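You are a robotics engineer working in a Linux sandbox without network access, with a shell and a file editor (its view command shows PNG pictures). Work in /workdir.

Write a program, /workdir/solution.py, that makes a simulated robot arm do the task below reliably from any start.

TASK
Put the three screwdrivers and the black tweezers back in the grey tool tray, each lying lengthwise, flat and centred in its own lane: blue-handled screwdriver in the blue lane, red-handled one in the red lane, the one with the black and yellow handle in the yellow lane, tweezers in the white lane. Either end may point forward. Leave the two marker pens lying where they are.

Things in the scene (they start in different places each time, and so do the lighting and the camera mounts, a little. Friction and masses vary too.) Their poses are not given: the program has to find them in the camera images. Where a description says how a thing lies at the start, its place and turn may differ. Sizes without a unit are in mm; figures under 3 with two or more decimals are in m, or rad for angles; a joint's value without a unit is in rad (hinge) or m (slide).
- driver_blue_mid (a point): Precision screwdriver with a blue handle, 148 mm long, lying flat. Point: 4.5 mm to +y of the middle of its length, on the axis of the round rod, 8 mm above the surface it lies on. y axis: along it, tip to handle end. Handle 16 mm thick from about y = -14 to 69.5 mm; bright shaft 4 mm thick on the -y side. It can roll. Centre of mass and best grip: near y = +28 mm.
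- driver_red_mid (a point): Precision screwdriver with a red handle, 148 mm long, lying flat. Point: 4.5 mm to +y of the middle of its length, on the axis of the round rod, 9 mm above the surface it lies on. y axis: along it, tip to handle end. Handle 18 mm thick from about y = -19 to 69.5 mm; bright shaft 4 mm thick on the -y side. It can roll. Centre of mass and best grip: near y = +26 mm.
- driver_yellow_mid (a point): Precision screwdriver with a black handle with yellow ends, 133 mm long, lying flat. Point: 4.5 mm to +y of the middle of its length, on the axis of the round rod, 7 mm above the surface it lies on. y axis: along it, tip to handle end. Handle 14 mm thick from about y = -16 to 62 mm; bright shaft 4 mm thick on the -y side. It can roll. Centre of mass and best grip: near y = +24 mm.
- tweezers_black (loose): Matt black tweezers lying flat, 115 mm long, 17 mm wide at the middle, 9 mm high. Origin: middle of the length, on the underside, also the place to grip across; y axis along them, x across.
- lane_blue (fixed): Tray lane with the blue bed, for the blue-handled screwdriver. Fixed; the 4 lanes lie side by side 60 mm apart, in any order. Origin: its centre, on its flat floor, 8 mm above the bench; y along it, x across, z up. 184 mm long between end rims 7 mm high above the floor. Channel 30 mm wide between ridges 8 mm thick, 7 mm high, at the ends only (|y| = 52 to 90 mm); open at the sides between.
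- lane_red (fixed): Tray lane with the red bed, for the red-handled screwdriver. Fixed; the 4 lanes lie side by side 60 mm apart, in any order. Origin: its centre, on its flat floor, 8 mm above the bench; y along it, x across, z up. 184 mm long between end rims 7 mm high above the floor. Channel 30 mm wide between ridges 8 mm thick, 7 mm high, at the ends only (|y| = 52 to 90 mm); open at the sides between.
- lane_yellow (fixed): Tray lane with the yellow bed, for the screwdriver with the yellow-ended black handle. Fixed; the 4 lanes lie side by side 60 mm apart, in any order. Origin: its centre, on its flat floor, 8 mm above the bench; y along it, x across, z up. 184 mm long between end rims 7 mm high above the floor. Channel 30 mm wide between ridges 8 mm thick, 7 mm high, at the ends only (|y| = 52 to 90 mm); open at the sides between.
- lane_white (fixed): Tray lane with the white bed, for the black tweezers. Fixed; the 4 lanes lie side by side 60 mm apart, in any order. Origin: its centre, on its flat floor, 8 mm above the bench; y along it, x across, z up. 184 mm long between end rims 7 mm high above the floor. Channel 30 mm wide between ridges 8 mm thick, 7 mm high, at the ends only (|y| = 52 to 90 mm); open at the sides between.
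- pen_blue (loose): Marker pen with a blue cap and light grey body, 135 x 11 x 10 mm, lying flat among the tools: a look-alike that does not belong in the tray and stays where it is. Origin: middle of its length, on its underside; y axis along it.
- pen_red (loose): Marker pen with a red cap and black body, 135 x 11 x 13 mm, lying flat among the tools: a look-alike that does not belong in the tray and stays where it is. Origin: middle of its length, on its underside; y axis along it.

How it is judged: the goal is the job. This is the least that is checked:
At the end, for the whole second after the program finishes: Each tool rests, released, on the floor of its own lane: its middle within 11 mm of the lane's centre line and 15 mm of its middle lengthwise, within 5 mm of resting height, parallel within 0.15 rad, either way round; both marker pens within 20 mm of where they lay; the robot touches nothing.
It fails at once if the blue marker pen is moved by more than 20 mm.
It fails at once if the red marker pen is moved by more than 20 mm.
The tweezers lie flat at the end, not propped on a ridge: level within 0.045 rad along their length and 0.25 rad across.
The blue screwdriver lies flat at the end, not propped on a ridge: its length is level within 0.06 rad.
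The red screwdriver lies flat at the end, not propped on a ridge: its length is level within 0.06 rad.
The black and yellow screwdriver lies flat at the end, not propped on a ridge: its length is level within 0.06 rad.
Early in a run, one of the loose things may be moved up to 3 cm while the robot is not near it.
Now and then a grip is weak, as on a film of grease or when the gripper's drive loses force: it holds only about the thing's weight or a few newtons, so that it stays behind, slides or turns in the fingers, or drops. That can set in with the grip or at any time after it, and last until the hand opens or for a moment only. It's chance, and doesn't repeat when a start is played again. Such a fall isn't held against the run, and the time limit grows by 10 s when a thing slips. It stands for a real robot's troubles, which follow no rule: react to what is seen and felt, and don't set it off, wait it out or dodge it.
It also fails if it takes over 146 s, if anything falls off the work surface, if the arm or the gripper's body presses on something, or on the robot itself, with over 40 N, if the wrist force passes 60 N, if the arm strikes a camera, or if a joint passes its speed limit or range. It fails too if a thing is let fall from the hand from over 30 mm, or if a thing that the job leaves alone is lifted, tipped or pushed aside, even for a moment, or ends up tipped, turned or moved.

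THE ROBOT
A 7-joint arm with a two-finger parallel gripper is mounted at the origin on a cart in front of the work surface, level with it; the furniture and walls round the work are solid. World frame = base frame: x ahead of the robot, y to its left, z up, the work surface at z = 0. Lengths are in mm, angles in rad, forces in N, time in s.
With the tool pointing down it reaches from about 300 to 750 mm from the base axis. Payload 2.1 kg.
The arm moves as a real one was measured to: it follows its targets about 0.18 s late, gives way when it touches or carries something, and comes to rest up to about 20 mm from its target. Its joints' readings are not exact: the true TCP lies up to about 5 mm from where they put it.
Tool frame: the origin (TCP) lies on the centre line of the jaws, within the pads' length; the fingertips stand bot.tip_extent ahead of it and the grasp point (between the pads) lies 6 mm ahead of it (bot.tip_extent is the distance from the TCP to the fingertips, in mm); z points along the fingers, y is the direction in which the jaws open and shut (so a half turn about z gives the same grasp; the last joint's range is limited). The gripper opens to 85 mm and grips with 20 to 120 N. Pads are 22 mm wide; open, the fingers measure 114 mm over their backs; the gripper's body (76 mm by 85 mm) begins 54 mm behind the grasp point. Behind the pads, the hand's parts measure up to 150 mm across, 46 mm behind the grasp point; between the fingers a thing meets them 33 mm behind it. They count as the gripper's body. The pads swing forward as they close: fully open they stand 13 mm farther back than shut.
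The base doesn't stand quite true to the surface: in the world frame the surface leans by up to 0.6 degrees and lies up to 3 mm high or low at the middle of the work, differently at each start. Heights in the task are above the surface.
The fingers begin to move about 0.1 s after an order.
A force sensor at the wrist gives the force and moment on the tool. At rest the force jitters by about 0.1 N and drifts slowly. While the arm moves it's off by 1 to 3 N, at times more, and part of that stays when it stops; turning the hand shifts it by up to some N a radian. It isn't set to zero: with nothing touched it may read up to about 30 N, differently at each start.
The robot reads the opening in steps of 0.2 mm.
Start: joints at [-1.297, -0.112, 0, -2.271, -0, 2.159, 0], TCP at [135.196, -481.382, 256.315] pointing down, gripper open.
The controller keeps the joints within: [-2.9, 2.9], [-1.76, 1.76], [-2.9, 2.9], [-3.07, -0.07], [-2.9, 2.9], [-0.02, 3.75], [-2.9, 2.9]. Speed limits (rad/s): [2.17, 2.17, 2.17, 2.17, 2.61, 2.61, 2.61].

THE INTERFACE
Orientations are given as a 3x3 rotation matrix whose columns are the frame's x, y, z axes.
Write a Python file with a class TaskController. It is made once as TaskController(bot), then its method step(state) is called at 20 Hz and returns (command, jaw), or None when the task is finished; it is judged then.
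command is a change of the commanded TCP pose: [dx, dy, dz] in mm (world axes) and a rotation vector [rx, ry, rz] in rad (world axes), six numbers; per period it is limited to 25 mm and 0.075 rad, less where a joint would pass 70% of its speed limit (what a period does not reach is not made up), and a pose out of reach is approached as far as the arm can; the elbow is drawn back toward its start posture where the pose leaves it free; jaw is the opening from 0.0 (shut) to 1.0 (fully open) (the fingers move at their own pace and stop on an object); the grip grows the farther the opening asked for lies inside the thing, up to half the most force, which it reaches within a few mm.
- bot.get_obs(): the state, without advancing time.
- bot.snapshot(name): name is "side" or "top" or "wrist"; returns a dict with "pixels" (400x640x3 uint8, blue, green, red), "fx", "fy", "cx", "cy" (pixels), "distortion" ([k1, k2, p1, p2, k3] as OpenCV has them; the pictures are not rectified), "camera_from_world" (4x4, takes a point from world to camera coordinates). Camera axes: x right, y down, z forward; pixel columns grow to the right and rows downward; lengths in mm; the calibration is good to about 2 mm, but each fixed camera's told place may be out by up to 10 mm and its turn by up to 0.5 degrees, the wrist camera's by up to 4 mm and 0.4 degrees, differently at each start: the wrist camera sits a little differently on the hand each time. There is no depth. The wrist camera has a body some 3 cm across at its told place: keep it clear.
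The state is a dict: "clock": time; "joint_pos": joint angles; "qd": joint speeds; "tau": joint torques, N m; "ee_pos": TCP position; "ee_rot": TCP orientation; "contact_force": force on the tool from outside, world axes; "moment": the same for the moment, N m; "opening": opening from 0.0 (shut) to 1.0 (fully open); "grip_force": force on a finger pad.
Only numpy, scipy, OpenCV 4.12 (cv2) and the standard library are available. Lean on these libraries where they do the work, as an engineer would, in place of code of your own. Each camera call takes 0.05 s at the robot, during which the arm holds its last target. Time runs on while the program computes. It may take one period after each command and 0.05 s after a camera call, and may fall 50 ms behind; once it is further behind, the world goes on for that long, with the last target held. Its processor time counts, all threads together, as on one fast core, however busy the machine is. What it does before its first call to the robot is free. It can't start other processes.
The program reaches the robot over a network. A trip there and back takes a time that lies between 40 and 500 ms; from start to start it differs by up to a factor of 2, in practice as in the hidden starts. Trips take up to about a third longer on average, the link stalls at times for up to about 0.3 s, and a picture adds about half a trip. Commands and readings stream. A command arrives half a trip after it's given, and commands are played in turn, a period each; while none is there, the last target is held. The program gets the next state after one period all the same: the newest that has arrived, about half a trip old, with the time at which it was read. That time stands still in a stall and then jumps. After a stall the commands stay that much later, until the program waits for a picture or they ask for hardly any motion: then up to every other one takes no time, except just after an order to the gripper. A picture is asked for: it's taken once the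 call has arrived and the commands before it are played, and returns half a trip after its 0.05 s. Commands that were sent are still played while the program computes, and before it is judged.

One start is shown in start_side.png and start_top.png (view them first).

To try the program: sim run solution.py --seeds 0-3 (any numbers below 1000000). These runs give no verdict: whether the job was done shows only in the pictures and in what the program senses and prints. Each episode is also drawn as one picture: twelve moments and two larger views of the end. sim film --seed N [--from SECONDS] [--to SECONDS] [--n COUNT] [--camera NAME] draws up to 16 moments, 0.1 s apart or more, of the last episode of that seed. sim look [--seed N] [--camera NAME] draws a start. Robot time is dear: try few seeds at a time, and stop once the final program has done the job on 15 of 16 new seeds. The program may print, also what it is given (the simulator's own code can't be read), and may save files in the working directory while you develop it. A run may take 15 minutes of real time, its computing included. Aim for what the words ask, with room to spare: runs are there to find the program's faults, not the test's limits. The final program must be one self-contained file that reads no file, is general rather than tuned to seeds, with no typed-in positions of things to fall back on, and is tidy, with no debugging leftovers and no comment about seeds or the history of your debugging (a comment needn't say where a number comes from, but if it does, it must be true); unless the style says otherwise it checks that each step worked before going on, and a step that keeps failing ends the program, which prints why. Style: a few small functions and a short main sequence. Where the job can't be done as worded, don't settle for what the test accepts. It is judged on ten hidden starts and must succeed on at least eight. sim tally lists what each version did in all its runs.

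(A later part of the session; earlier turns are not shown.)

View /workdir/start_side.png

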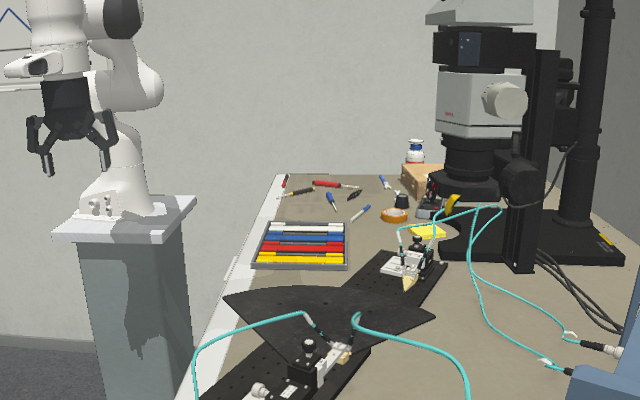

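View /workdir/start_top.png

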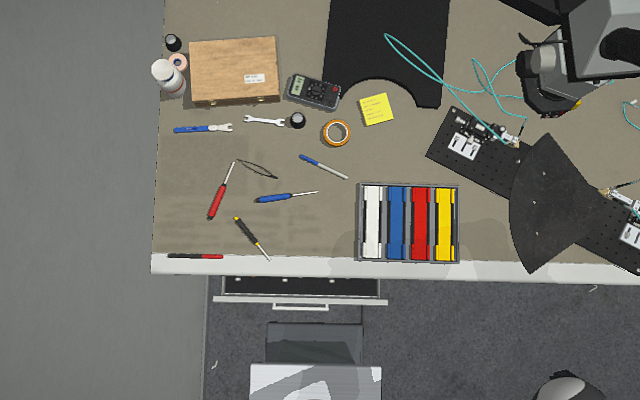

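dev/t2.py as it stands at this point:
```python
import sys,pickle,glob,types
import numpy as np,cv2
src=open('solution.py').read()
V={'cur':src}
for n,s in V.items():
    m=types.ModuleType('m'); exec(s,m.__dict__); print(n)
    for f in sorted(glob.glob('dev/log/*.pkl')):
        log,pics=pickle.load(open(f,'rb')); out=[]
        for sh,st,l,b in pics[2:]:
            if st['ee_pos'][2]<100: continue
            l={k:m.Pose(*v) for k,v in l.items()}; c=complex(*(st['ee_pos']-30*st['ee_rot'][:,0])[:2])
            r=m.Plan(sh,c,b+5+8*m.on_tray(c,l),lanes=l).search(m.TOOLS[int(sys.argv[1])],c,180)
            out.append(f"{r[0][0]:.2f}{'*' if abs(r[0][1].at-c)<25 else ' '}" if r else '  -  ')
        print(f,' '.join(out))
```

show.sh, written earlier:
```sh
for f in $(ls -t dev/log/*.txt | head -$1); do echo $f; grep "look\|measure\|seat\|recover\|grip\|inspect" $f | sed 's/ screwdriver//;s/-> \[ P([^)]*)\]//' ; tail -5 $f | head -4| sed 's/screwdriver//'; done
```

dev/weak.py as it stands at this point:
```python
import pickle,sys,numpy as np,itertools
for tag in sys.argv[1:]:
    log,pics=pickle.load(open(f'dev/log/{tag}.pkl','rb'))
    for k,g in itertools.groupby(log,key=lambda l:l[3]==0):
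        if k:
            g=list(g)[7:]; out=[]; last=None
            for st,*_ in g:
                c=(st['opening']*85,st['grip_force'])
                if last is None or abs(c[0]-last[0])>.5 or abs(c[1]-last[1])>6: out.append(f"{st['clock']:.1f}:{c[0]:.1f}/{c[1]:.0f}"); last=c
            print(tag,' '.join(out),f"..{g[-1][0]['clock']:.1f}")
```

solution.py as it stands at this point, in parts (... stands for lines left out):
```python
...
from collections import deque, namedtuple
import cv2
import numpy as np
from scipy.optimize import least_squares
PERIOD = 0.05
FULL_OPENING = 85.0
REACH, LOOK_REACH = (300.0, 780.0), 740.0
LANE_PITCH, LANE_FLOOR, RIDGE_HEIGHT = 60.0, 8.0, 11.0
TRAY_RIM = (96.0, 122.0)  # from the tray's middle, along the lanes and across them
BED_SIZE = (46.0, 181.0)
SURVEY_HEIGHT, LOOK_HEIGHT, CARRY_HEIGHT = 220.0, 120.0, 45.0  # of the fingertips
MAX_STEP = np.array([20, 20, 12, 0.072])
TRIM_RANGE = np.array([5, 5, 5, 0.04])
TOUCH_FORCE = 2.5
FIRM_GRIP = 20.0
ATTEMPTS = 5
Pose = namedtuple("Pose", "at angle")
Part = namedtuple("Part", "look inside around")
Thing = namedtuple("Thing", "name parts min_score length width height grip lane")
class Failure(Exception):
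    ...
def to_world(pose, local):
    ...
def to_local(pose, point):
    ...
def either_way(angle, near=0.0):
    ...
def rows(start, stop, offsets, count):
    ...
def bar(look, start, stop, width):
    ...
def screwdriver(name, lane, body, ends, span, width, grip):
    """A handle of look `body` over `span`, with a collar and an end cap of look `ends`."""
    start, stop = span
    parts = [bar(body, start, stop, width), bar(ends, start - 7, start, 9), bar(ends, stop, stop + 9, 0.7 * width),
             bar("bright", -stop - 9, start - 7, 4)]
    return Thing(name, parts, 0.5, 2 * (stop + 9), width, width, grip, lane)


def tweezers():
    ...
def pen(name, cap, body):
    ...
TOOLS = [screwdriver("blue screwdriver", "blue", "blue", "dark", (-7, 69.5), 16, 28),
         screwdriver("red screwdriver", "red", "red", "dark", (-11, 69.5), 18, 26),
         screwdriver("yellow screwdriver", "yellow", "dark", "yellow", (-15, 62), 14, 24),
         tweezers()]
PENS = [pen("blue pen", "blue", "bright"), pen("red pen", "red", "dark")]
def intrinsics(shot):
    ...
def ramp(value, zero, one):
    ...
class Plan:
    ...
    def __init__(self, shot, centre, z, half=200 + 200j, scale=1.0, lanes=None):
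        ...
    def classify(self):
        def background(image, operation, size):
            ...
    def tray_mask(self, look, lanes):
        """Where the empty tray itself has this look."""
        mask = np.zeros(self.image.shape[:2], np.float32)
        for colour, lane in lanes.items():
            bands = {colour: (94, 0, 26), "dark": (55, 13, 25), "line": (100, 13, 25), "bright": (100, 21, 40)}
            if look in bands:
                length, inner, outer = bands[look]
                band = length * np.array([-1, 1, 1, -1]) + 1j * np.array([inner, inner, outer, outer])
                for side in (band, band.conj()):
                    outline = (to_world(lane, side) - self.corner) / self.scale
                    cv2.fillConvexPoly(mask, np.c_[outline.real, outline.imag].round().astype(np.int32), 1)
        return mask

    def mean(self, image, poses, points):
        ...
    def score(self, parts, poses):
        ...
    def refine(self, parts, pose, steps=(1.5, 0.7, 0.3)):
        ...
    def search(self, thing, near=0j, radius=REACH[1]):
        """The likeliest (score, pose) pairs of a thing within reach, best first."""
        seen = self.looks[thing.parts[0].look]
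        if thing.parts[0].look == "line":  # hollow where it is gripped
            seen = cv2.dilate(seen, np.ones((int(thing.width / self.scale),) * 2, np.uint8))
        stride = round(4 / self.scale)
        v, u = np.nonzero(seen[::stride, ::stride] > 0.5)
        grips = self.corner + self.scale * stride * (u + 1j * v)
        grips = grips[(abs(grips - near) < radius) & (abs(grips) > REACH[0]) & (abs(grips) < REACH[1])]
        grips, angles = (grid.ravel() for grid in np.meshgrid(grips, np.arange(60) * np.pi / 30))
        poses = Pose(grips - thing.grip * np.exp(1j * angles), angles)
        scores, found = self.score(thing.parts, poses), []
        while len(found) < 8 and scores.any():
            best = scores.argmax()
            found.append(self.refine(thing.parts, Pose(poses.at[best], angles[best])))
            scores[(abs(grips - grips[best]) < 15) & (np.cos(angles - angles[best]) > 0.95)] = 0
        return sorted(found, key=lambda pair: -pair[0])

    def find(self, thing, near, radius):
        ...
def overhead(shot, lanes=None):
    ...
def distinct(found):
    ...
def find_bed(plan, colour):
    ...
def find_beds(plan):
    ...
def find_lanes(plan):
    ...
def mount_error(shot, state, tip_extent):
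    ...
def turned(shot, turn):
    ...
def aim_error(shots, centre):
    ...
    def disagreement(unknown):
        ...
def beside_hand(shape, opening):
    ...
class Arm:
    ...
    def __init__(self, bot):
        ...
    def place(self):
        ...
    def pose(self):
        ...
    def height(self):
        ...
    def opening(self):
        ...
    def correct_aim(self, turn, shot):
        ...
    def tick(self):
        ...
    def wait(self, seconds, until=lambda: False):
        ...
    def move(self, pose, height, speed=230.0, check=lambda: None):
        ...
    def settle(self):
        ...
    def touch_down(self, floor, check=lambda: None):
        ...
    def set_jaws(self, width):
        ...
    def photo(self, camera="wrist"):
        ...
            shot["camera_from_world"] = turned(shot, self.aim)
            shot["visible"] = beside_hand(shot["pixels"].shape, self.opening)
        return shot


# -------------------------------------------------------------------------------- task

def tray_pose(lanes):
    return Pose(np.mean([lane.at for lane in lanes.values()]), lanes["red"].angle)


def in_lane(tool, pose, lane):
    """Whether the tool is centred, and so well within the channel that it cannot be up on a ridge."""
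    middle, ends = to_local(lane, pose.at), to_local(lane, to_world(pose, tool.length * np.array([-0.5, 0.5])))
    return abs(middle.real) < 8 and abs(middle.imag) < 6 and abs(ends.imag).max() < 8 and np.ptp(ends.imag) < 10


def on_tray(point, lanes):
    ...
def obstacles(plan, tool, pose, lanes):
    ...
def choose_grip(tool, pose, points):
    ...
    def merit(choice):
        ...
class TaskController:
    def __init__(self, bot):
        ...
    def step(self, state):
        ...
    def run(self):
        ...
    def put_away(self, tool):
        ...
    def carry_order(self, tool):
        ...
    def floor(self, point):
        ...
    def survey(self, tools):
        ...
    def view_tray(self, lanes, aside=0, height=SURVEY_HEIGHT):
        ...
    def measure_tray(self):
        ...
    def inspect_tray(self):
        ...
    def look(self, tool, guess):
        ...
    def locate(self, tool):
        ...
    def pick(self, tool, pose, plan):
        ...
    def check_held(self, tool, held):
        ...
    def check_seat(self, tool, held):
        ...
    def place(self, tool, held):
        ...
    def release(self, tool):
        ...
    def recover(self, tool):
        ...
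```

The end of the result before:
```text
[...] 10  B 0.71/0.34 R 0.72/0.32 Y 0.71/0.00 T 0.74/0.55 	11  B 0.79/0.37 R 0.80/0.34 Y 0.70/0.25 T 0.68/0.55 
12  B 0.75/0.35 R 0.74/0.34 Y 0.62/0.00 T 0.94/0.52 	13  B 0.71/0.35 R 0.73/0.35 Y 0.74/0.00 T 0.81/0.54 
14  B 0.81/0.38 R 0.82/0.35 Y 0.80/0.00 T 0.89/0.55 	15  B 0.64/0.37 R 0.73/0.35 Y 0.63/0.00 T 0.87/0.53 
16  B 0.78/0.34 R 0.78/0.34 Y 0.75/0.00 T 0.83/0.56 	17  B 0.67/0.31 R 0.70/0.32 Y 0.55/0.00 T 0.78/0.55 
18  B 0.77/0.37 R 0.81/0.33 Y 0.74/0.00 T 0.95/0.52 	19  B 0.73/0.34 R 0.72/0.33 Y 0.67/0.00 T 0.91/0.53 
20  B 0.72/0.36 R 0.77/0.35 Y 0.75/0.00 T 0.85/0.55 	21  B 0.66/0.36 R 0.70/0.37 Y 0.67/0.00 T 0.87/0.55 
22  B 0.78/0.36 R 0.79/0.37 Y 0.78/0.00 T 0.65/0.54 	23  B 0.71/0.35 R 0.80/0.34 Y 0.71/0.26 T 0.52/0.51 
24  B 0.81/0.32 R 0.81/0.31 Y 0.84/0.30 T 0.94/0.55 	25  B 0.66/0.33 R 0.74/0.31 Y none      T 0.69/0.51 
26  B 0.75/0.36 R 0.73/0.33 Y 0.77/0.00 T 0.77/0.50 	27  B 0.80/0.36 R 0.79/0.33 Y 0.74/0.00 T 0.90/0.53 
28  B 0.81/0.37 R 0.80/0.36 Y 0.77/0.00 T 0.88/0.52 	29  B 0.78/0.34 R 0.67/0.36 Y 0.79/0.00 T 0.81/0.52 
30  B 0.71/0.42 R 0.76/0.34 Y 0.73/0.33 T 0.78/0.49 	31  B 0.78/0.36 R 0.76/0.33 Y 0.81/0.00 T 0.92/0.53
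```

```bash
cd /workdir; python3 - <<'E'
s=open('solution.py').read()
a=s.index("    parts = [bar(body, start"); b=s.index('             bar("bright"')
s=s[:a]+'''    collar, cap = bar(ends, start - 7, start, 9), bar(ends, stop, stop + 9, 0.7 * width)
    parts = [bar(body, start, stop, width),
             Part(ends, np.r_[collar.inside, cap.inside], np.r_[collar.around, cap.around]),
'''+s[b:]
open('solution.py','w').write(s)
E
cat > dev/v5.py <<'E'
import sys,pickle; sys.path.insert(0,'.')
from solution import *
ims=[]
for a in sys.argv[1:]:
    tag,i,t=a.split(':'); T=TOOLS[int(t)]
    sh,st,l,b=pickle.load(open(f'dev/log/{tag}.pkl','rb'))[1][int(i)]
    l={k:Pose(*v) for k,v in l.items()}; c=complex(*(st['ee_pos']-30*st['ee_rot'][:,0])[:2])
    p=Plan(sh,c,b+T.height/2+8*on_tray(c,l),lanes=l); sc,po=(p.search(T,c,180)+[(0,Pose(c,0))])[0]
    P=Pose(np.array([po.at]),np.array([po.angle]))
    print(a,round(sc,2),[(round(float(p.mean(p.support[q.look],P,q.inside)[0]),2),round(float(p.mean(p.novel[q.look],P,q.around)[0]),2)) for q in T.parts])
    y,x=np.mgrid[-35:35:.33,-100:100:.33]; w=to_world(po,x+1j*y)-p.corner
    f=lambda im:cv2.remap(im,np.float32(w.real),np.float32(w.imag),1)
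    g=lambda k:np.dstack([np.uint8(f(p.looks[k])*255),np.uint8(f(p.novel[k])*255),np.uint8(f(p.novel[k])*255)])
    ims.append(np.hstack([f(p.image),g('dark'),g('line' if t=='3' else 'bright')]))
cv2.imwrite('dev/m.png',np.vstack(ims))
E
python3 dev/v5.py 0417:2:1 3040:6:1 2898:6:1 2898:7:0 1350:9:2 3040:6:0 2898:6:0 0417:7:3
```

View /workdir/dev/m.png

```text
0417:2:1 0.66 [(0.98, 0.12), (0.64, 0.2), (0.84, 0.17)]
3040:6:1 0.74 [(0.6, 0.0), (0.82, 0.04), (1.0, 0.21)]
2898:6:1 0.71 [(0.6, 0.0), (0.8, 0.13), (0.99, 0.18)]
2898:7:0 0.75 [(0.97, 0.12), (0.78, 0.17), (0.99, 0.23)]
1350:9:2 0.64 [(0.46, 0.0), (0.6, 0.0), (1.0, 0.07)]
3040:6:0 0.44 [(0.48, 0.0), (0.5, 0.08), (0.2, 0.05)]
2898:6:0 0.45 [(0.36, 0.0), (0.8, 0.24), (0.21, 0.0)]
0417:7:3 0.6 [(0.52, 0.03), (0.89, 0.16)]
```

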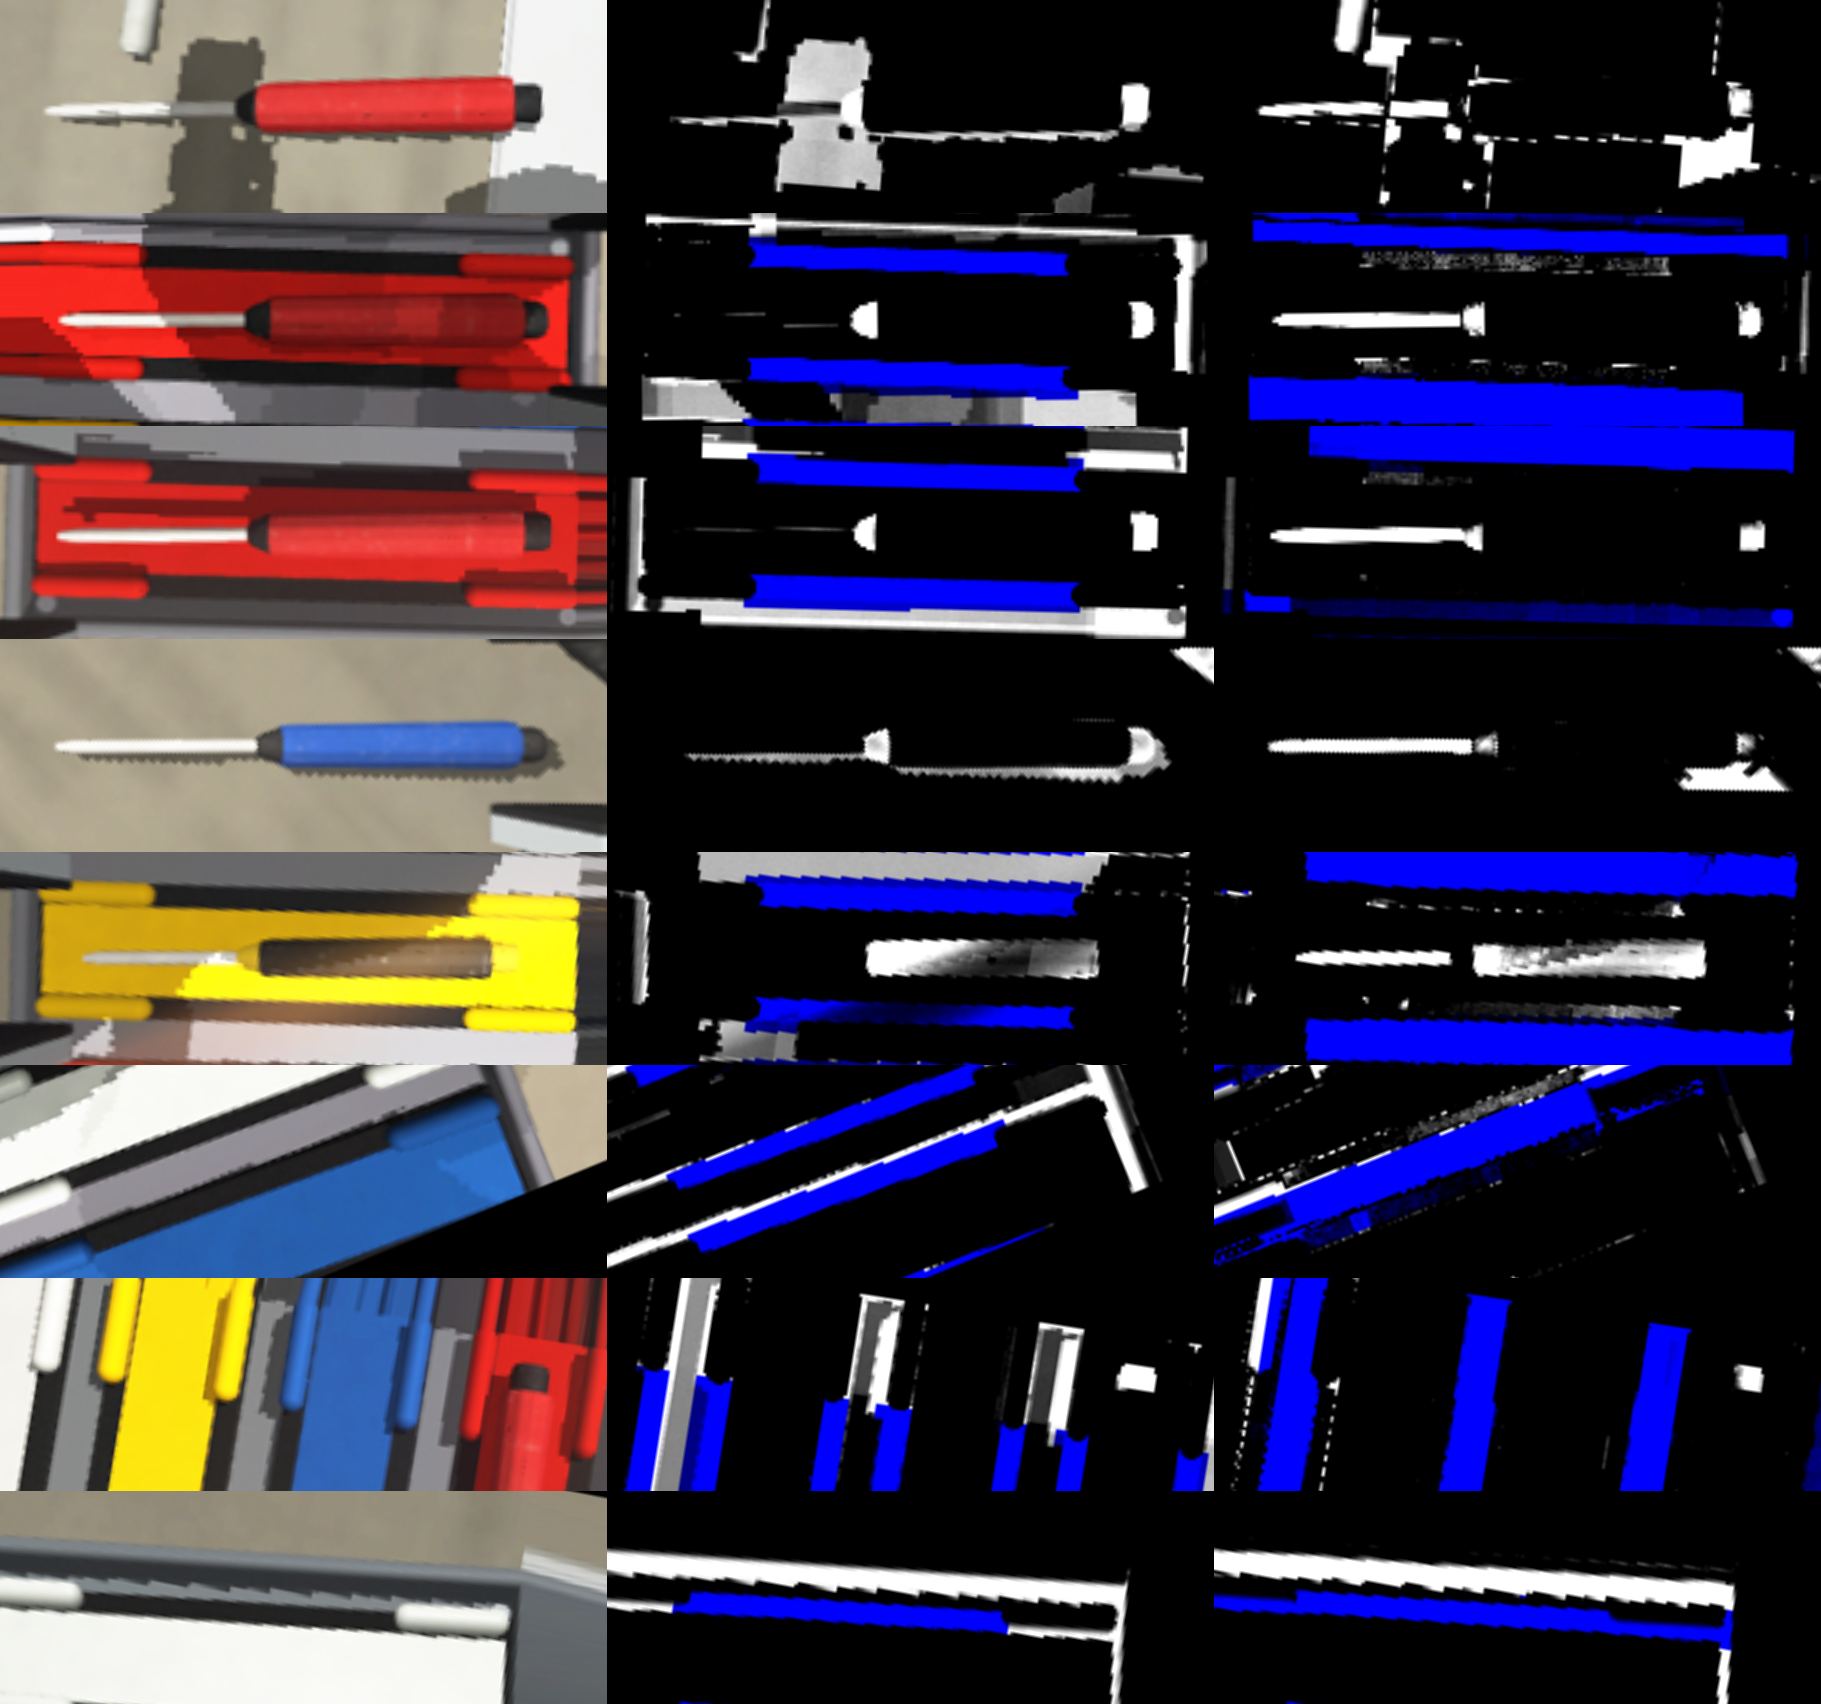

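```bash
cd /workdir; python3 - <<'E'
s=open('solution.py').read()
def rep(a,b):
    global s
    assert a in s,a
    s=s.replace(a,b)
rep("round(4 / self.scale)","round(3 / self.scale)"); rep("np.arange(60) * np.pi / 30","np.radians(np.arange(0, 360, 4))")
a=s.index("        mask = np.zeros(self.image"); b=s.index("    def mean(")
s=s[:a]+'''        def box(pose, length, low, high):
            corners = to_world(pose, np.array([-1, 1, 1, -1]) * length + 1j * np.array([low, low, high, high]))
            corners = (corners - self.corner) / self.scale
            return np.c_[corners.real, corners.imag].round().astype(np.int32)

        mask = np.zeros(self.image.shape[:2], np.float32)
        for colour, lane in lanes.items():
            bands = {colour: (94, 0, 26), "dark": (55, 13, 25), "line": (100, 13, 25), "bright": (100, 21, 40)}
            if look in bands:
                length, inner, outer = bands[look]
                for side in (-1, 1):
                    cv2.fillConvexPoly(mask, box(lane, length, side * inner, side * outer), 1)
        if lanes and look in ("dark", "line"):
            rim = box(tray_pose(lanes), TRAY_RIM[0], -TRAY_RIM[1], TRAY_RIM[1])
            cv2.polylines(mask, [rim], True, 1, round(12 / self.scale))
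        return mask

'''+s[b:]
t='''def tray_pose(lanes):
    return Pose(np.mean([lane.at for lane in lanes.values()]), lanes["red"].angle)


'''
rep(t,''); rep('def rows(',t+'def rows(')
open('solution.py','w').write(s)
E
for i in 0 1 2 3; do python3 dev/t2.py $i; done; OPENBLAS_NUM_THREADS=1 python3 dev/t1.py | cut -c1-52,78- | paste - -
python3 dev/mk.py; time sim run dev/run.py --seeds 23-26; sh dev/show.sh 4
```

```text
cur
dev/log/0417.pkl 0.26  0.46  0.80* 0.75*   -   0.76    -   0.76  0.80 
dev/log/1350.pkl 0.40  0.49    -   0.41  0.85  0.40    -   0.44  0.93* 0.81* 0.80 
dev/log/2898.pkl 0.46  0.49    -   0.44  0.73* 0.68*   -   0.69    -   0.71  0.74 
dev/log/3040.pkl 0.42  0.47  0.30  0.37  0.38  0.41  0.42  0.44  0.78* 0.74* 0.77 
dev/log/3375.pkl 0.46  0.92  0.73  0.38  0.85* 0.70* 0.29  0.75    -   0.76  0.76 
cur
dev/log/0417.pkl 0.57* 0.72* 0.38  0.70    -   0.75  0.40  0.52  0.73 
dev/log/1350.pkl 0.41  0.48  0.67* 0.67* 0.46  0.67  0.41  0.74  0.25  0.69  0.75 
dev/log/2898.pkl 0.47  0.84  0.76* 0.67* 0.41  0.69  0.30  0.72  0.43  0.50  0.74 
dev/log/3040.pkl 0.40  0.47  0.70* 0.67*   -   0.68    -   0.67  0.43  0.67  0.77 
dev/log/3375.pkl 0.37* 0.81  0.73* 0.64* 0.38  0.66    -   0.65  0.28  0.52  0.69 
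cur
dev/log/0417.pkl 0.40  0.39  0.37  0.36  0.96* 0.81*   -   0.81  0.80 
dev/log/1350.pkl 0.37  0.45  0.75  0.34  0.87  0.65*   -   0.82  0.25  0.83  0.79 
dev/log/2898.pkl 0.35  0.39  0.81  0.37  0.81  0.39  0.86* 0.79* 0.22  0.81  0.78 
dev/log/3040.pkl 0.40  0.48  0.88  0.38  0.94* 0.77* 0.26  0.81  0.27  0.82  0.82 
dev/log/3375.pkl 0.41  0.40  0.35  0.39  0.38  0.38  0.93* 0.80* 0.22  0.81  0.80 
cur
dev/log/0417.pkl 0.61  0.44  0.85  0.43  0.97  0.52  0.90* 0.79* 0.98 
dev/log/1350.pkl 0.38  0.54  0.48  0.44  0.52  0.47  0.90* 0.83* 0.36  0.98  0.93 
dev/log/2898.pkl 0.46  0.56  0.43  0.42  0.71  0.47  0.92  0.46  0.96* 0.80* 0.96 
dev/log/3040.pkl 0.39  1.00  0.49  0.45  0.45  0.46  0.89* 0.91* 0.40  0.99  0.93 
dev/log/3375.pkl 0.39  0.49  0.60  0.39* 0.68  0.43  0.58  0.47* 0.95* 0.90* 1.00 
0  B 0.82/0.33 R 0.80/0.38 Y 0.76/0.26 T 0.93/0.56 b24	1  B 0.80/0.34 R 0.78/0.34 Y 0.79/0.25 T 0.86/0.53 b21
2  B 0.75/0.36 R 0.76/0.40 Y 0.79/0.31 T 0.83/0.54 b23	3  B 0.79/0.33 R 0.76/0.35 Y 0.67/0.28 T 0.68/0.55 b14
4  B 0.83/0.33 R 0.82/0.39 Y 0.77/0.00 T 0.95/0.52 b26	5  B 0.76/0.36 R 0.79/0.42 Y 0.79/0.21 T 0.85/0.53 b31
6  B 0.70/0.34 R 0.81/0.32 Y 0.70/0.00 T 0.86/0.55 b13	7  B 0.82/0.33 R 0.83/0.34 Y 0.81/0.25 T 0.92/0.54 b35
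8  B 0.82/0.35 R 0.81/0.40 Y 0.60/0.27 T 0.84/0.54 b28	9  B 0.75/0.35 R 0.78/0.32 Y 0.77/0.22 T 0.90/0.55 b36
10  B 0.74/0.34 R 0.75/0.32 Y 0.68/0.00 T 0.74/0.55 .14	11  B 0.80/0.39 R 0.82/0.38 Y 0.73/0.27 T 0.68/0.55 .36
12  B 0.77/0.35 R 0.72/0.39 Y 0.67/0.00 T 0.94/0.52 .26	13  B 0.75/0.33 R 0.77/0.36 Y 0.73/0.24 T 0.81/0.54 .11
14  B 0.80/0.35 R 0.83/0.38 Y 0.81/0.23 T 0.89/0.53 .24	15  B 0.67/0.34 R 0.75/0.35 Y 0.62/0.22 T 0.87/0.53 .25
16  B 0.80/0.35 R 0.80/0.33 Y 0.79/0.23 T 0.83/0.55 .26	17  B 0.68/0.32 R 0.73/0.32 Y 0.52/0.00 T 0.78/0.55 .15
18  B 0.78/0.34 R 0.84/0.38 Y 0.76/0.00 T 0.95/0.54 .28	19  B 0.75/0.33 R 0.72/0.35 Y 0.68/0.25 T 0.91/0.53 .24
20  B 0.76/0.39 R 0.80/0.37 Y 0.75/0.32 T 0.85/0.55 .24	21  B 0.69/0.37 R 0.73/0.34 Y 0.67/0.23 T 0.87/0.55 .25
22  B 0.81/0.34 R 0.82/0.40 Y 0.80/0.00 T 0.65/0.53 .23	23  B 0.75/0.42 R 0.82/0.38 Y 0.72/0.30 T 0.52/0.51 .32
24  B 0.82/0.33 R 0.83/0.32 Y 0.83/0.31 T 0.94/0.55 .23	25  B 0.70/0.35 R 0.78/0.37 Y 0.55/0.20 T 0.69/0.51 .15
26  B 0.77/0.34 R 0.77/0.34 Y 0.77/0.00 T 0.77/0.50 .2	27  B 0.81/0.34 R 0.81/0.34 Y 0.76/0.23 T 0.90/0.53 .25
28  B 0.82/0.34 R 0.83/0.35 Y 0.79/0.23 T 0.88/0.52 .41	29  B 0.80/0.33 R 0.64/0.38 Y 0.80/0.25 T 0.81/0.52 .18
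30  B 0.75/0.39 R 0.80/0.38 Y 0.71/0.30 T 0.78/0.49 .33	31  B 0.80/0.35 R 0.78/0.37 Y 0.82/0.27 T 0.92/0.53 .39
seed 23: ran (88.28 s, 2.26 s of it while the program computed)
  peaks (forces smoothed over 0.04 s; joint_speed as a share of its limit): {'wrist_N': 10.92, 'joint_speed': 0.53}
  printed:
    dev/log/2615
    All four tools lie in their lanes.
seed 24: stopped at 76.54 s: the arm or the gripper's body pressed on something with over 40 N (arm wrist1 on wall_x0_c0) (76.54 s, 2.25 s of it while the program computed)
  peaks (forces smoothed over 0.04 s; joint_speed as a share of its limit): {'wrist_N': 9.47, 'joint_speed': 0.33}
  printed:
    dev/log/0868
seed 25: ran (83.41 s, 2.5 s of it while the program computed)
  peaks (forces smoothed over 0.04 s; joint_speed as a share of its limit): {'wrist_N': 12.71, 'joint_speed': 0.33}
  printed:
    dev/log/2277
    All four tools lie in their lanes.
seed 26: ran (83.08 s, 2.27 s of it while the program computed)
  peaks (forces smoothed over 0.04 s; joint_speed as a share of its limit): {'wrist_N': 11.49, 'joint_speed': 0.21}
  printed:
    dev/log/1138
    All four tools lie in their lanes.
seed 23 drawn, picture: /workdir/pics/film_24_23.png
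seed 24 drawn, picture: /workdir/pics/film_24_24.png
seed 25 drawn, picture: /workdir/pics/film_24_25.png
seed 26 drawn, picture: /workdir/pics/film_24_26.png
4 run
dev/log/2615.txt
   7.9 measure_tray 7.3s [] ->  aim [  8.48 -11.51 -27.76] mount [-1.04  2.02  0.  ] bench 9.7
  10.9 look 3.0s [yellow P(629.2,185.1,3.007)]  LANE P(88.1,543.8,-0.011)
  10.9 grip yellow [24 30]
  18.3 check_seat 0.8s [yellow P(21.7,0.0,3.142)] ->  [0.641 0.7-0.5j]
  27.4 look 1.3s [yellow P(472.6,-336.1,3.015)]  LANE P(-3.3,1.2,0.002)
  31.8 look 4.3s [blue P(603.4,319.5,4.001)]  LANE P(41.2,613.2,0.981)
  31.8 grip blue [28 32]
  38.5 check_seat 0.6s [blue P(29.0,0.0,3.142)] ->  [0.545 -0.7-3.2j]
  49.2 look 1.5s [blue P(481.5,-277.7,3.021)]  LANE P(-0.4,-0.3,-0.006)
  52.3 look 3.2s [red P(605.1,92.5,2.828)]  LANE P(75.9,328.1,-0.190)
  52.3 grip red [26 34]
  58.8 check_seat 0.6s [red P(26.0,0.0,3.142)] ->  [0.554 1.9-4.0j]
  67.4 look 1.4s [red P(486.4,-216.3,3.010)]  LANE P(-5.2,1.5,-0.007)
  70.3 look 3.0s [tweezers P(420.1,145.8,5.002)]  LANE P(-126.3,285.7,-1.163)
  70.3 grip tweezers [0 33]
  77.1 check_seat 0.6s [tweezers P(-0.2,0.0,6.283)] ->  [0.577 -0.5-0.0j]
  85.0 look 1.3s [tweezers P(497.7,-158.3,6.152)]  LANE P(0.7,0.4,-0.007)
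  86.7 inspect_tray 1.7s [] -> [] 
  86.7    search blue  [0.817 P(481.7,-277.6,3.005)] 2nd 0.546 rel -0.1-0.2j
  86.7    search red  [0.782 P(484.7,-215.8,3.005)] 2nd 0.513 rel -5.1+1.5j
  86.7    search yellow  [0.817 P(470.6,-335.2,3.009)] 2nd 0.571 rel -3.6+1.3j
  86.7    search tweezers [0.941 P(494.5,-157.8,6.155)] 2nd 0.387 rel -3.0+0.3j
dev/log/2277.txt
   8.0 measure_tray 7.4s [] ->  aim [  9.42 -20.22 -32.1 ] mount [-4.06  1.14  0.  ] bench 2.9
  10.5 look 2.5s [yellow P(407.2,99.4,1.178)]  LANE P(-154.2,285.6,1.217)
  10.5 grip yellow [24 30]
  17.4 check_seat 0.6s [yellow P(-25.3,0.0,0.000)] ->  [0.733 2.6-0.3j]
  25.2 look 1.3s [yellow P(557.1,-187.9,-0.049)]  LANE P(2.2,0.3,-0.002)
  29.0 look 3.7s [red P(504.7,328.6,3.846)]  LANE P(-64.4,460.5,0.740)
  29.0 grip red [26 34]
  35.5 check_seat 0.7s [red P(26.1,0.0,3.142)] ->  [0.562 0.1+1.2j]
  44.9 look 1.8s [red P(560.8,-128.4,3.099)]  LANE P(-0.4,-0.2,0.009)
  48.0 look 3.1s [tweezers P(440.2,221.7,6.195)]  LANE P(-139.9,310.1,-0.044)
  48.0 grip tweezers [0 33]
  54.8 check_seat 0.9s [tweezers P(-0.4,0.0,3.142)] ->  [0.566 4.5+0.0j]
  62.7 look 1.3s [tweezers P(563.7,-67.8,3.093)]  LANE P(-4.9,0.6,-0.026)
  66.1 look 3.4s [blue P(528.2,243.0,0.578)]  LANE P(-35.3,255.9,0.633)
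  66.1 grip blue [28 32]
  72.4 check_seat 0.7s [blue P(-30.2,0.0,-0.000)] ->  [0.683 -0.9-0.0j]
  80.3 look 1.5s [blue P(565.1,-8.2,-0.049)]  LANE P(-0.7,1.0,-0.018)
  81.8 inspect_tray 1.5s [] -> [] 
  81.8    search blue  [0.791 P(564.8,-7.2,6.224)] 2nd 0.52 rel -1.5+0.8j
  81.8    search red  [0.768 P(560.5,-128.0,3.097)] 2nd 0.476 rel 0.2-0.1j
  81.8    search yellow  [0.812 P(558.4,-187.7,6.226)] 2nd 0.549 rel 1.0+0.2j
  81.8    search tweezers [0.869 P(559.4,-67.0,3.061)] 2nd 0 rel -4.0+0.7j
dev/log/1138.txt
   8.2 measure_tray 7.6s [] ->  aim [ 11.43 -18.88 -27.28] mount [-2.11  2.66  0.  ] bench 0.6
  10.8 look 2.6s [blue P(463.5,199.6,0.743)]  LANE P(8.5,406.8,0.709)
  10.8 grip blue [28 32]
  17.6 check_seat 0.7s [blue P(-30.0,0.0,0.000)] ->  [0.674 0.6-1.3j]
  26.1 look 1.5s [blue P(490.1,-210.7,0.058)]  LANE P(1.7,0.7,-0.015)
  29.7 look 3.6s [red P(607.7,212.2,1.157)]  LANE P(124.0,354.2,1.096)
  29.7 grip red [26 34]
  36.0 check_seat 0.8s [red P(-26.3,0.0,0.000)] ->  [0.671 -1.5-1.4j]
  44.0 look 1.4s [red P(483.6,-149.3,0.051)]  LANE P(-1.4,1.3,0.003)
  47.9 look 3.9s [tweezers P(410.6,338.0,4.432)]  LANE P(-40.9,428.1,1.245)
  47.9 grip tweezers [0 33]
  54.3 check_seat 0.8s [tweezers P(0.3,0.0,3.142)] ->  [0.507 -0.1-0.0j]
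  62.8 look 1.3s [tweezers P(484.1,-90.5,3.192)]  LANE P(0.2,0.1,0.007)
  65.4 look 2.6s [yellow P(484.1,136.3,0.358)]  LANE P(27.4,161.6,0.309)
  65.4 grip yellow [24 30]
  71.8 check_seat 0.7s [yellow P(-26.1,0.0,-0.000)] ->  [0.751 -0.0-0.4j]
  79.8 look 1.5s [yellow P(478.1,-30.0,0.052)]  LANE P(-2.3,1.2,-0.026)
  81.5 inspect_tray 1.7s [] -> [] 
  81.5    search blue  [0.805 P(490.8,-209.6,0.035)] 2nd 0.591 rel 0.7+0.4j
  81.5    search red  [0.765 P(485.2,-149.0,0.047)] 2nd 0.444 rel -1.8+1.3j
  81.5    search yellow  [0.801 P(478.8,-29.2,0.019)] 2nd 0.559 rel -2.1+1.3j
  81.5    search tweezers [0.938 P(488.1,-90.4,3.199)] 2nd 0.407 rel 4.1-0.3j
dev/log/0868.txt
   8.0 measure_tray 7.4s [] ->  aim [ 15.52 -14.68 -32.57] mount [-4.7  -4.67  0.  ] bench 1.6
  10.4 look 2.4s [yellow P(627.1,67.4,3.114)]  LANE P(156.7,341.6,-0.026)
  10.4 grip yellow [24 30]
  16.8 check_seat 0.7s [yellow P(22.5,0.0,3.142)] ->  [0.619 0.3-1.9j]
  26.4 look 1.4s [yellow P(479.5,-284.7,3.133)]  LANE P(-4.9,2.8,0.000)
  30.7 look 4.3s [tweezers P(439.8,309.3,4.024)]  LANE P(-35.6,528.1,0.872)
  30.7 grip tweezers [0 33]
  36.8 check_seat 0.6s [tweezers P(0.2,0.0,3.142)] ->  [0.573 0.2-0.2j]
  46.2 look 1.4s [tweezers P(483.8,-227.6,3.141)]  LANE P(-3.2,0.1,-0.004)
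  50.0 look 3.9s [blue P(478.2,189.1,4.422)]  LANE P(25.7,344.3,1.276)
  50.0 grip blue [8 32]
  56.2 check_seat 0.5s [blue P(6.5,0.0,3.142)] ->  [0.649 -2.3+0.0j]
  64.2 look 1.3s [blue P(484.5,-167.2,3.132)]  LANE P(2.0,0.3,-0.017)
  67.8 look 3.6s [red P(614.8,350.5,2.641)]  LANE P(145.8,441.3,-0.508)
  67.8 grip red [26 34]
  67.8 photo 1.0s [] ->  #13
  67.8    search red  [0.74 P(635.1,332.9,2.624)] 2nd 0.488 rel 145.8+441.3j
  67.8 look 3.6s [red  P(614.8,350.5,2.641)] -> [ P(635.1,332.9,2.624)] LANE P(145.8,441.3,-0.508)
  67.8    search red pen [0.907 P(601.7,216.9,4.654)] 2nd 0.312

real	2m54.075s
user	0m0.062s
sys	0m0.009s
```

```bash
cd /workdir; tail -8 dev/log/0868.txt; sim film --seed 24 --from 66 --to 76.5 --n 6 --camera top; sim film --seed 24 --from 66 --to 76.5 --n 6 --camera side; sim film --seed 24 --from 66 --to 76.5 --n 6 --camera wrist; ls -t pics | head -3; python3 -c "
import cv2,glob,os,numpy as np
f=sorted(glob.glob('pics/*'),key=os.path.getmtime)[-3:]
cv2.imwrite('dev/m.png',np.vstack([cv2.imread(x) for x in f]))"
```

View /workdir/dev/m.png

```text
  64.2 photo 0.7s [] ->  #12
  64.2    search blue screwdriver [0.811 P(486.5,-166.8,3.115)] 2nd 0.571 rel 2.0+0.3j
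  64.2 look 1.3s [blue screwdriver P(484.5,-167.2,3.132)] -> [ P(486.5,-166.8,3.115)] LANE P(2.0,0.3,-0.017)
  67.8 photo 1.0s [] ->  #13
  67.8    search red screwdriver [0.74 P(635.1,332.9,2.624)] 2nd 0.488 rel 145.8+441.3j
  67.8 look 3.6s [red screwdriver P(614.8,350.5,2.641)] -> [ P(635.1,332.9,2.624)] LANE P(145.8,441.3,-0.508)
  67.8    search red pen [0.907 P(601.7,216.9,4.654)] 2nd 0.312
  67.8 grip red screwdriver [26 34]
picture: /workdir/pics/part_0_24.png
picture: /workdir/pics/part_1_24.png
picture: /workdir/pics/part_2_24.png
part_2_24.png
part_1_24.png
part_0_24.png
```

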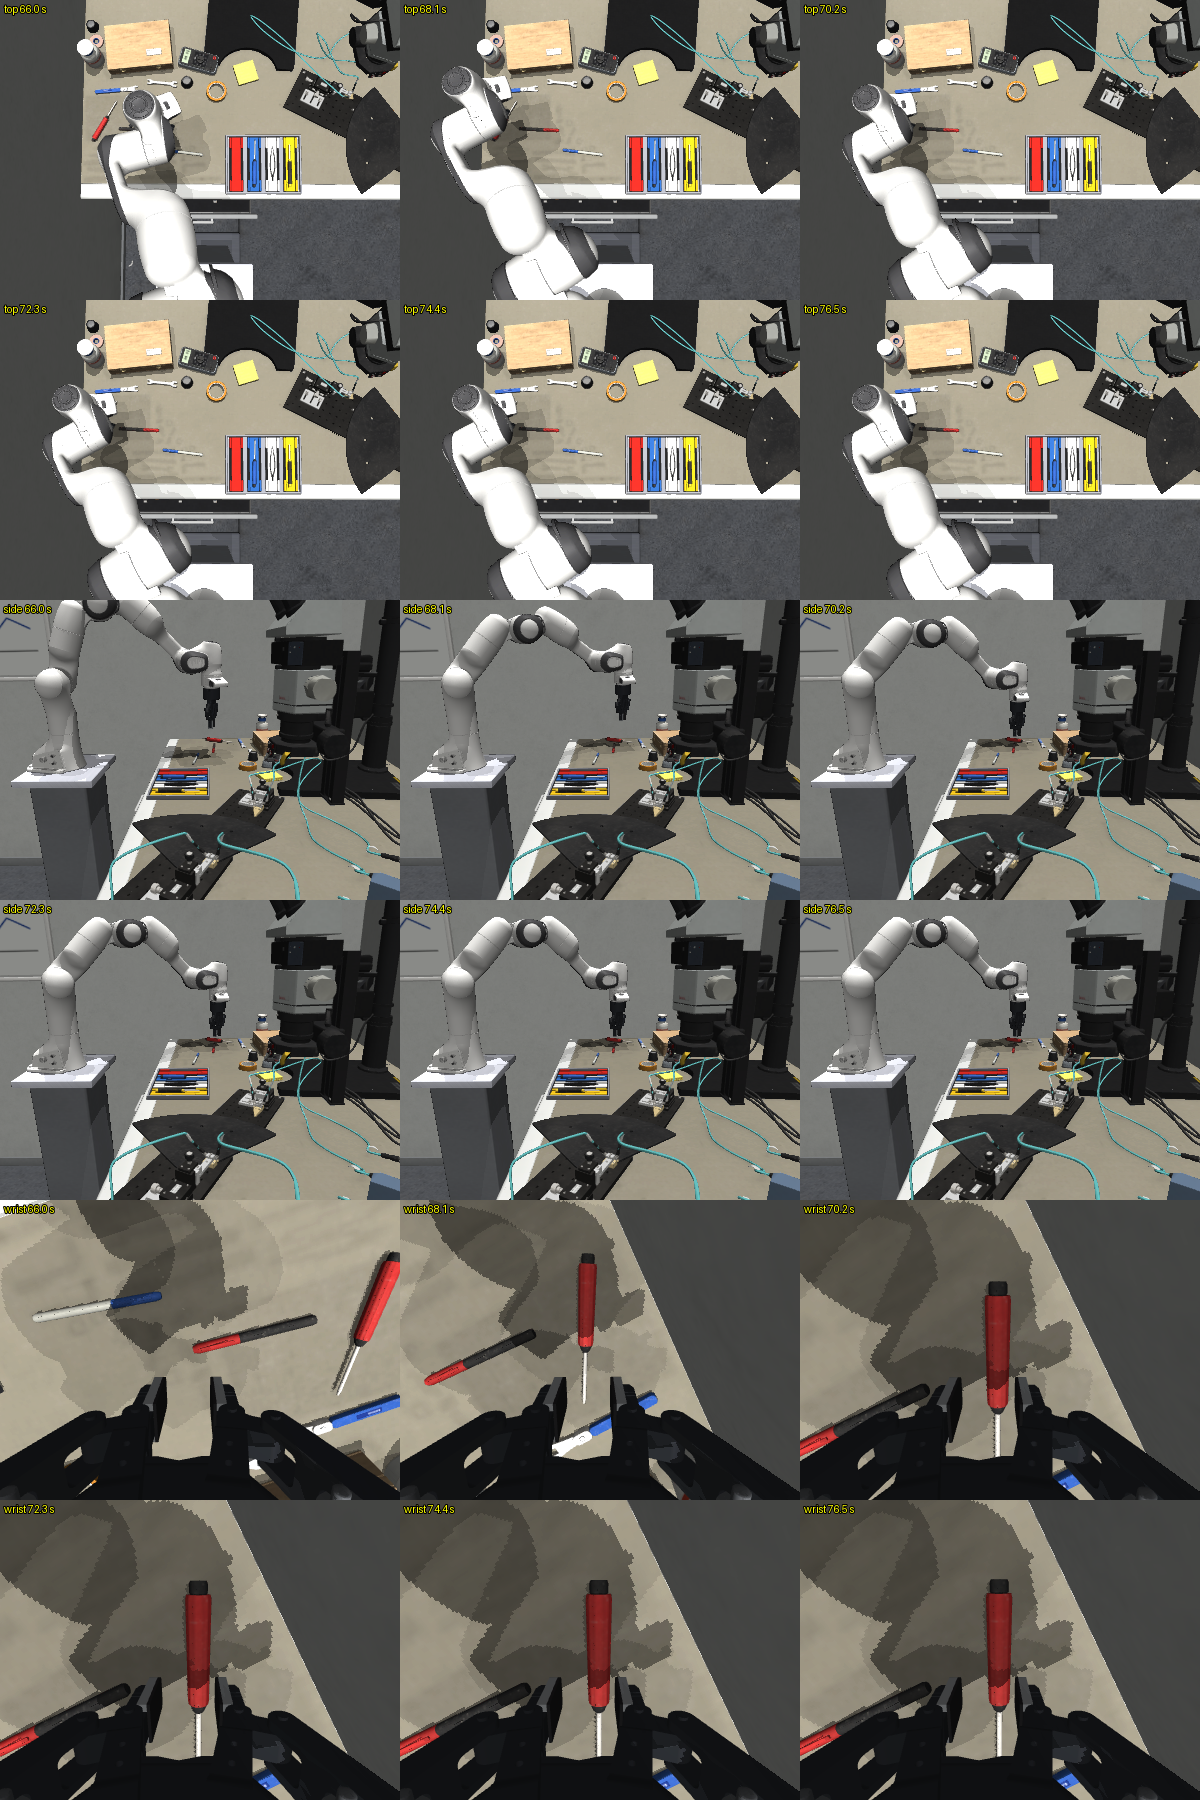

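```bash
cd /workdir; for s in $(seq 32 99); do p=$(sim look --seed $s --camera top | cut -d' ' -f2); mv $p dev/tops/$s.png; done
cat > dev/wall.py <<'E'
import sys,pickle,glob; sys.path.insert(0,'.')
from solution import *
for f in sorted(glob.glob('dev/log/*.pkl')):
    out=[]
    for i,(s,st,l,b) in enumerate(pickle.load(open(f,'rb'))[1]):
        if i and (st['ee_pos'][1]<200 or st['ee_pos'][2]<100): continue
        p=Plan(s,560+420j,b,120+40j); vis=(p.support['red']-p.looks['red']<.1).all(0)
        if vis.sum()<40: continue
        e=np.abs(np.diff(np.log(p.image+5.),axis=0)).sum(2).argmax(0)[vis]+380.5
        out.append(f"{'top' if not i else 'w'}:{np.median(e[:20]):.0f}..{np.median(e[-20:]):.0f}")
    print(f,out)
s=pickle.load(open('dev/log/0417.pkl','rb'))[1][0][0]; ref=s['pixels'].copy()
sift=cv2.SIFT_create(); mk=np.zeros((400,640),'u1'); mk[60:320,150:520]=1; k0,d0=sift.detectAndCompute(ref,mk); C0=s['camera_from_world'].copy(); R=[]
for i in range(100):
    s['pixels']=cv2.imread(f'dev/tops/{i}.png')
    k1,d1=sift.detectAndCompute(s['pixels'],None); m=cv2.BFMatcher(crossCheck=True).match(d0,d1)
    A,_=cv2.estimateAffinePartial2D(np.float32([k0[x.queryIdx].pt for x in m]),np.float32([k1[x.trainIdx].pt for x in m]))
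    K=intrinsics(s); C=C0.copy(); C[:3]=np.linalg.inv(K)@np.vstack([A,[0,0,1]])@K@C0[:3]; s['camera_from_world']=C
    p=Plan(s,560+420j,0,120+40j); w=np.median(np.abs(np.diff(np.log(p.image+5.),axis=0)).sum(2).argmax(0))+380.5
    try: lanes=find_lanes(overhead(s))
    except Failure as e: print(i,e); continue
    p=overhead(s,lanes)
    for T in TOOLS:
        f=p.search(T)
        if not f or f[0][0]<.6: print('weak',i,T.name,[(round(float(a),2),np.round(b.at)) for a,b in f])
        if f: po=f[0][1]; g=to_world(po,T.grip); R.append((round(w-g.imag),i,T.name,round(g.real),round(g.imag),round(float(either_way(po.angle)),2),w,round(abs(g))))
for r in sorted(R)[:45]: print(*r)
print(len([r for r in R if r[0]<110]),len(R),sorted(r[-1] for r in R)[-8:],sorted(r[-1] for r in R)[:5])
E
OPENBLAS_NUM_THREADS=1 python3 dev/wall.py
```

```text
dev/log/0417.pkl ['top:418..418', 'w:416..420']
dev/log/1138.pkl ['top:420..418', 'w:420..420']
dev/log/1350.pkl ['top:426..428', 'w:422..422', 'w:420..396']
dev/log/2277.pkl ['top:410..410', 'w:418..418', 'w:418..418', 'w:420..418']
dev/log/2615.pkl ['top:410..408', 'w:416..414']
dev/log/2898.pkl ['top:406..404', 'w:420..420']
dev/log/3040.pkl ['top:414..412', 'w:418..418']
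dev/log/3375.pkl ['top:426..426', 'w:416..416']
weak 8 yellow screwdriver [(0.59, np.complex128(425+231j)), (0.55, np.complex128(451+272j))]
weak 17 yellow screwdriver [(0.55, np.complex128(434+225j)), (0.49, np.complex128(470+257j))]
weak 23 tweezers [(0.52, np.complex128(307+103j)), (0.52, np.complex128(307-12j)), (0.52, np.complex128(423+153j)), (0.51, np.complex128(307+84j)), (0.51, np.complex128(307+48j)), (0.5, np.complex128(307+38j)), (0.5, np.complex128(307+8j)), (0.49, np.complex128(307+33j))]
weak 25 yellow screwdriver [(0.58, np.complex128(421+104j)), (0.44, np.complex128(440+148j)), (0.28, np.complex128(655-109j)), (0.25, np.complex128(646-143j)), (0.2, np.complex128(749-33j)), (0.19, np.complex128(737-26j)), (0.19, np.complex128(749-51j)), (0.18, np.complex128(717-6j))]
weak 44 red screwdriver [(0.54, np.complex128(419+214j)), (0.54, np.complex128(460+172j)), (0.35, np.complex128(561-72j)), (0.34, np.complex128(516-89j)), (0.34, np.complex128(411-101j)), (0.34, np.complex128(516-91j)), (0.34, np.complex128(566-74j)), (0.34, np.complex128(518-113j))]
weak 45 tweezers [(0.6, np.complex128(480+270j)), (0.58, np.complex128(475+270j)), (0.51, np.complex128(308+37j)), (0.49, np.complex128(307+40j)), (0.49, np.complex128(753+93j)), (0.49, np.complex128(308+45j)), (0.48, np.complex128(308+58j)), (0.47, np.complex128(307+49j))]
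weak 63 yellow screwdriver [(0.59, np.complex128(451+276j)), (0.5, np.complex128(497+291j)), (0.23, np.complex128(557-207j)), (0.23, np.complex128(429-183j)), (0.19, np.complex128(740-58j))]
weak 68 tweezers [(0.58, np.complex128(550+178j)), (0.54, np.complex128(308-19j)), (0.54, np.complex128(307-12j)), (0.53, np.complex128(308-21j)), (0.53, np.complex128(308-10j)), (0.49, np.complex128(309+38j)), (0.48, np.complex128(309+107j)), (0.47, np.complex128(549+184j))]
weak 82 blue screwdriver [(0.54, np.complex128(403+233j)), (0.5, np.complex128(406+297j)), (0.34, np.complex128(509-145j)), (0.33, np.complex128(447-153j)), (0.33, np.complex128(458-153j)), (0.32, np.complex128(502-117j)), (0.32, np.complex128(396-137j)), (0.32, np.complex128(511-116j))]
weak 86 blue screwdriver [(0.54, np.complex128(402+278j)), (0.51, np.complex128(405+215j)), (0.36, np.complex128(415-209j)), (0.36, np.complex128(544-214j)), (0.35, np.complex128(469-243j)), (0.33, np.complex128(413-237j)), (0.33, np.complex128(568-214j)), (0.32, np.complex128(511-245j))]
weak 86 red screwdriver [(0.58, np.complex128(436+73j)), (0.49, np.complex128(484+108j)), (0.35, np.complex128(542-153j)), (0.34, np.complex128(568-156j)), (0.33, np.complex128(513-182j)), (0.33, np.complex128(491-180j)), (0.33, np.complex128(473-180j)), (0.32, np.complex128(423-147j))]
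weak 86 tweezers [(0.57, np.complex128(308-5j)), (0.57, np.complex128(308-5j)), (0.56, np.complex128(535+193j)), (0.54, np.complex128(309+99j)), (0.54, np.complex128(309+99j)), (0.53, np.complex128(308-5j)), (0.51, np.complex128(308+18j)), (0.47, np.complex128(308+47j))]
weak 97 tweezers [(0.59, np.complex128(588+250j)), (0.47, np.complex128(307-13j)), (0.46, np.complex128(585+246j)), (0.44, np.complex128(307-12j)), (0.43, np.complex128(307-9j)), (0.42, np.complex128(307+115j)), (0.41, np.complex128(308+120j)), (0.39, np.complex128(308+18j))]
9 74 yellow screwdriver 564 379 0.0 388.5 679
42 43 tweezers 485 375 0.1 416.5 613
44 66 red screwdriver 571 374 -0.2 418.5 683
45 16 yellow screwdriver 473 373 -0.35 417.5 602
51 12 red screwdriver 471 368 -0.22 418.5 598
53 52 red screwdriver 418 366 0.27 418.5 555
55 88 tweezers 485 364 -0.53 418.5 606
56 6 red screwdriver 591 362 -0.19 417.5 693
56 78 blue screwdriver 659 362 0.19 418.5 752
57 89 tweezers 562 361 -0.61 418.5 668
59 99 yellow screwdriver 552 361 -0.27 419.5 659
60 95 red screwdriver 485 359 0.22 418.5 603
61 81 red screwdriver 641 356 0.1 417.5 733
62 32 blue screwdriver 527 358 0.48 419.5 637
63 1 blue screwdriver 541 356 0.34 418.5 647
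64 51 red screwdriver 475 354 0.55 418.5 593
65 68 red screwdriver 533 356 0.15 420.5 641
66 24 red screwdriver 610 352 -0.51 417.5 704
70 28 red screwdriver 619 349 -0.09 418.5 711
70 54 yellow screwdriver 593 349 -0.36 418.5 688
71 93 tweezers 469 347 0.07 418.5 584
72 96 tweezers 511 347 0.34 418.5 618
73 42 yellow screwdriver 535 346 -0.47 418.5 637
74 11 yellow screwdriver 458 344 0.23 418.5 573
74 40 yellow screwdriver 596 344 -1.45 417.5 688
75 91 blue screwdriver 585 344 -0.11 418.5 678
78 26 tweezers 430 339 1.3 417.5 548
78 31 red screwdriver 451 341 1.41 419.5 566
78 94 yellow screwdriver 488 339 0.55 417.5 594
79 8 red screwdriver 605 341 0.33 419.5 695
79 45 red screwdriver 577 341 -0.23 419.5 670
80 39 yellow screwdriver 489 336 -0.97 416.5 594
80 58 tweezers 603 340 0.88 419.5 692
81 5 yellow screwdriver 587 338 -0.81 418.5 677
81 15 tweezers 572 337 1.49 417.5 664
81 44 tweezers 479 336 -1.53 417.5 585
82 87 red screwdriver 596 339 0.51 420.5 685
84 10 red screwdriver 648 337 1.05 420.5 730
87 33 red screwdriver 598 330 0.39 417.5 683
87 36 blue screwdriver 619 331 0.81 417.5 701
89 7 tweezers 636 331 0.37 419.5 717
89 61 blue screwdriver 636 329 -0.41 417.5 716
89 77 yellow screwdriver 515 329 0.68 417.5 611
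91 91 red screwdriver 412 327 -0.48 418.5 526
92 85 tweezers 542 327 0.93 418.5 633
58 400 [716, 717, 718, 722, 725, 730, 733, 752] [308, 324, 432, 437, 442]
```

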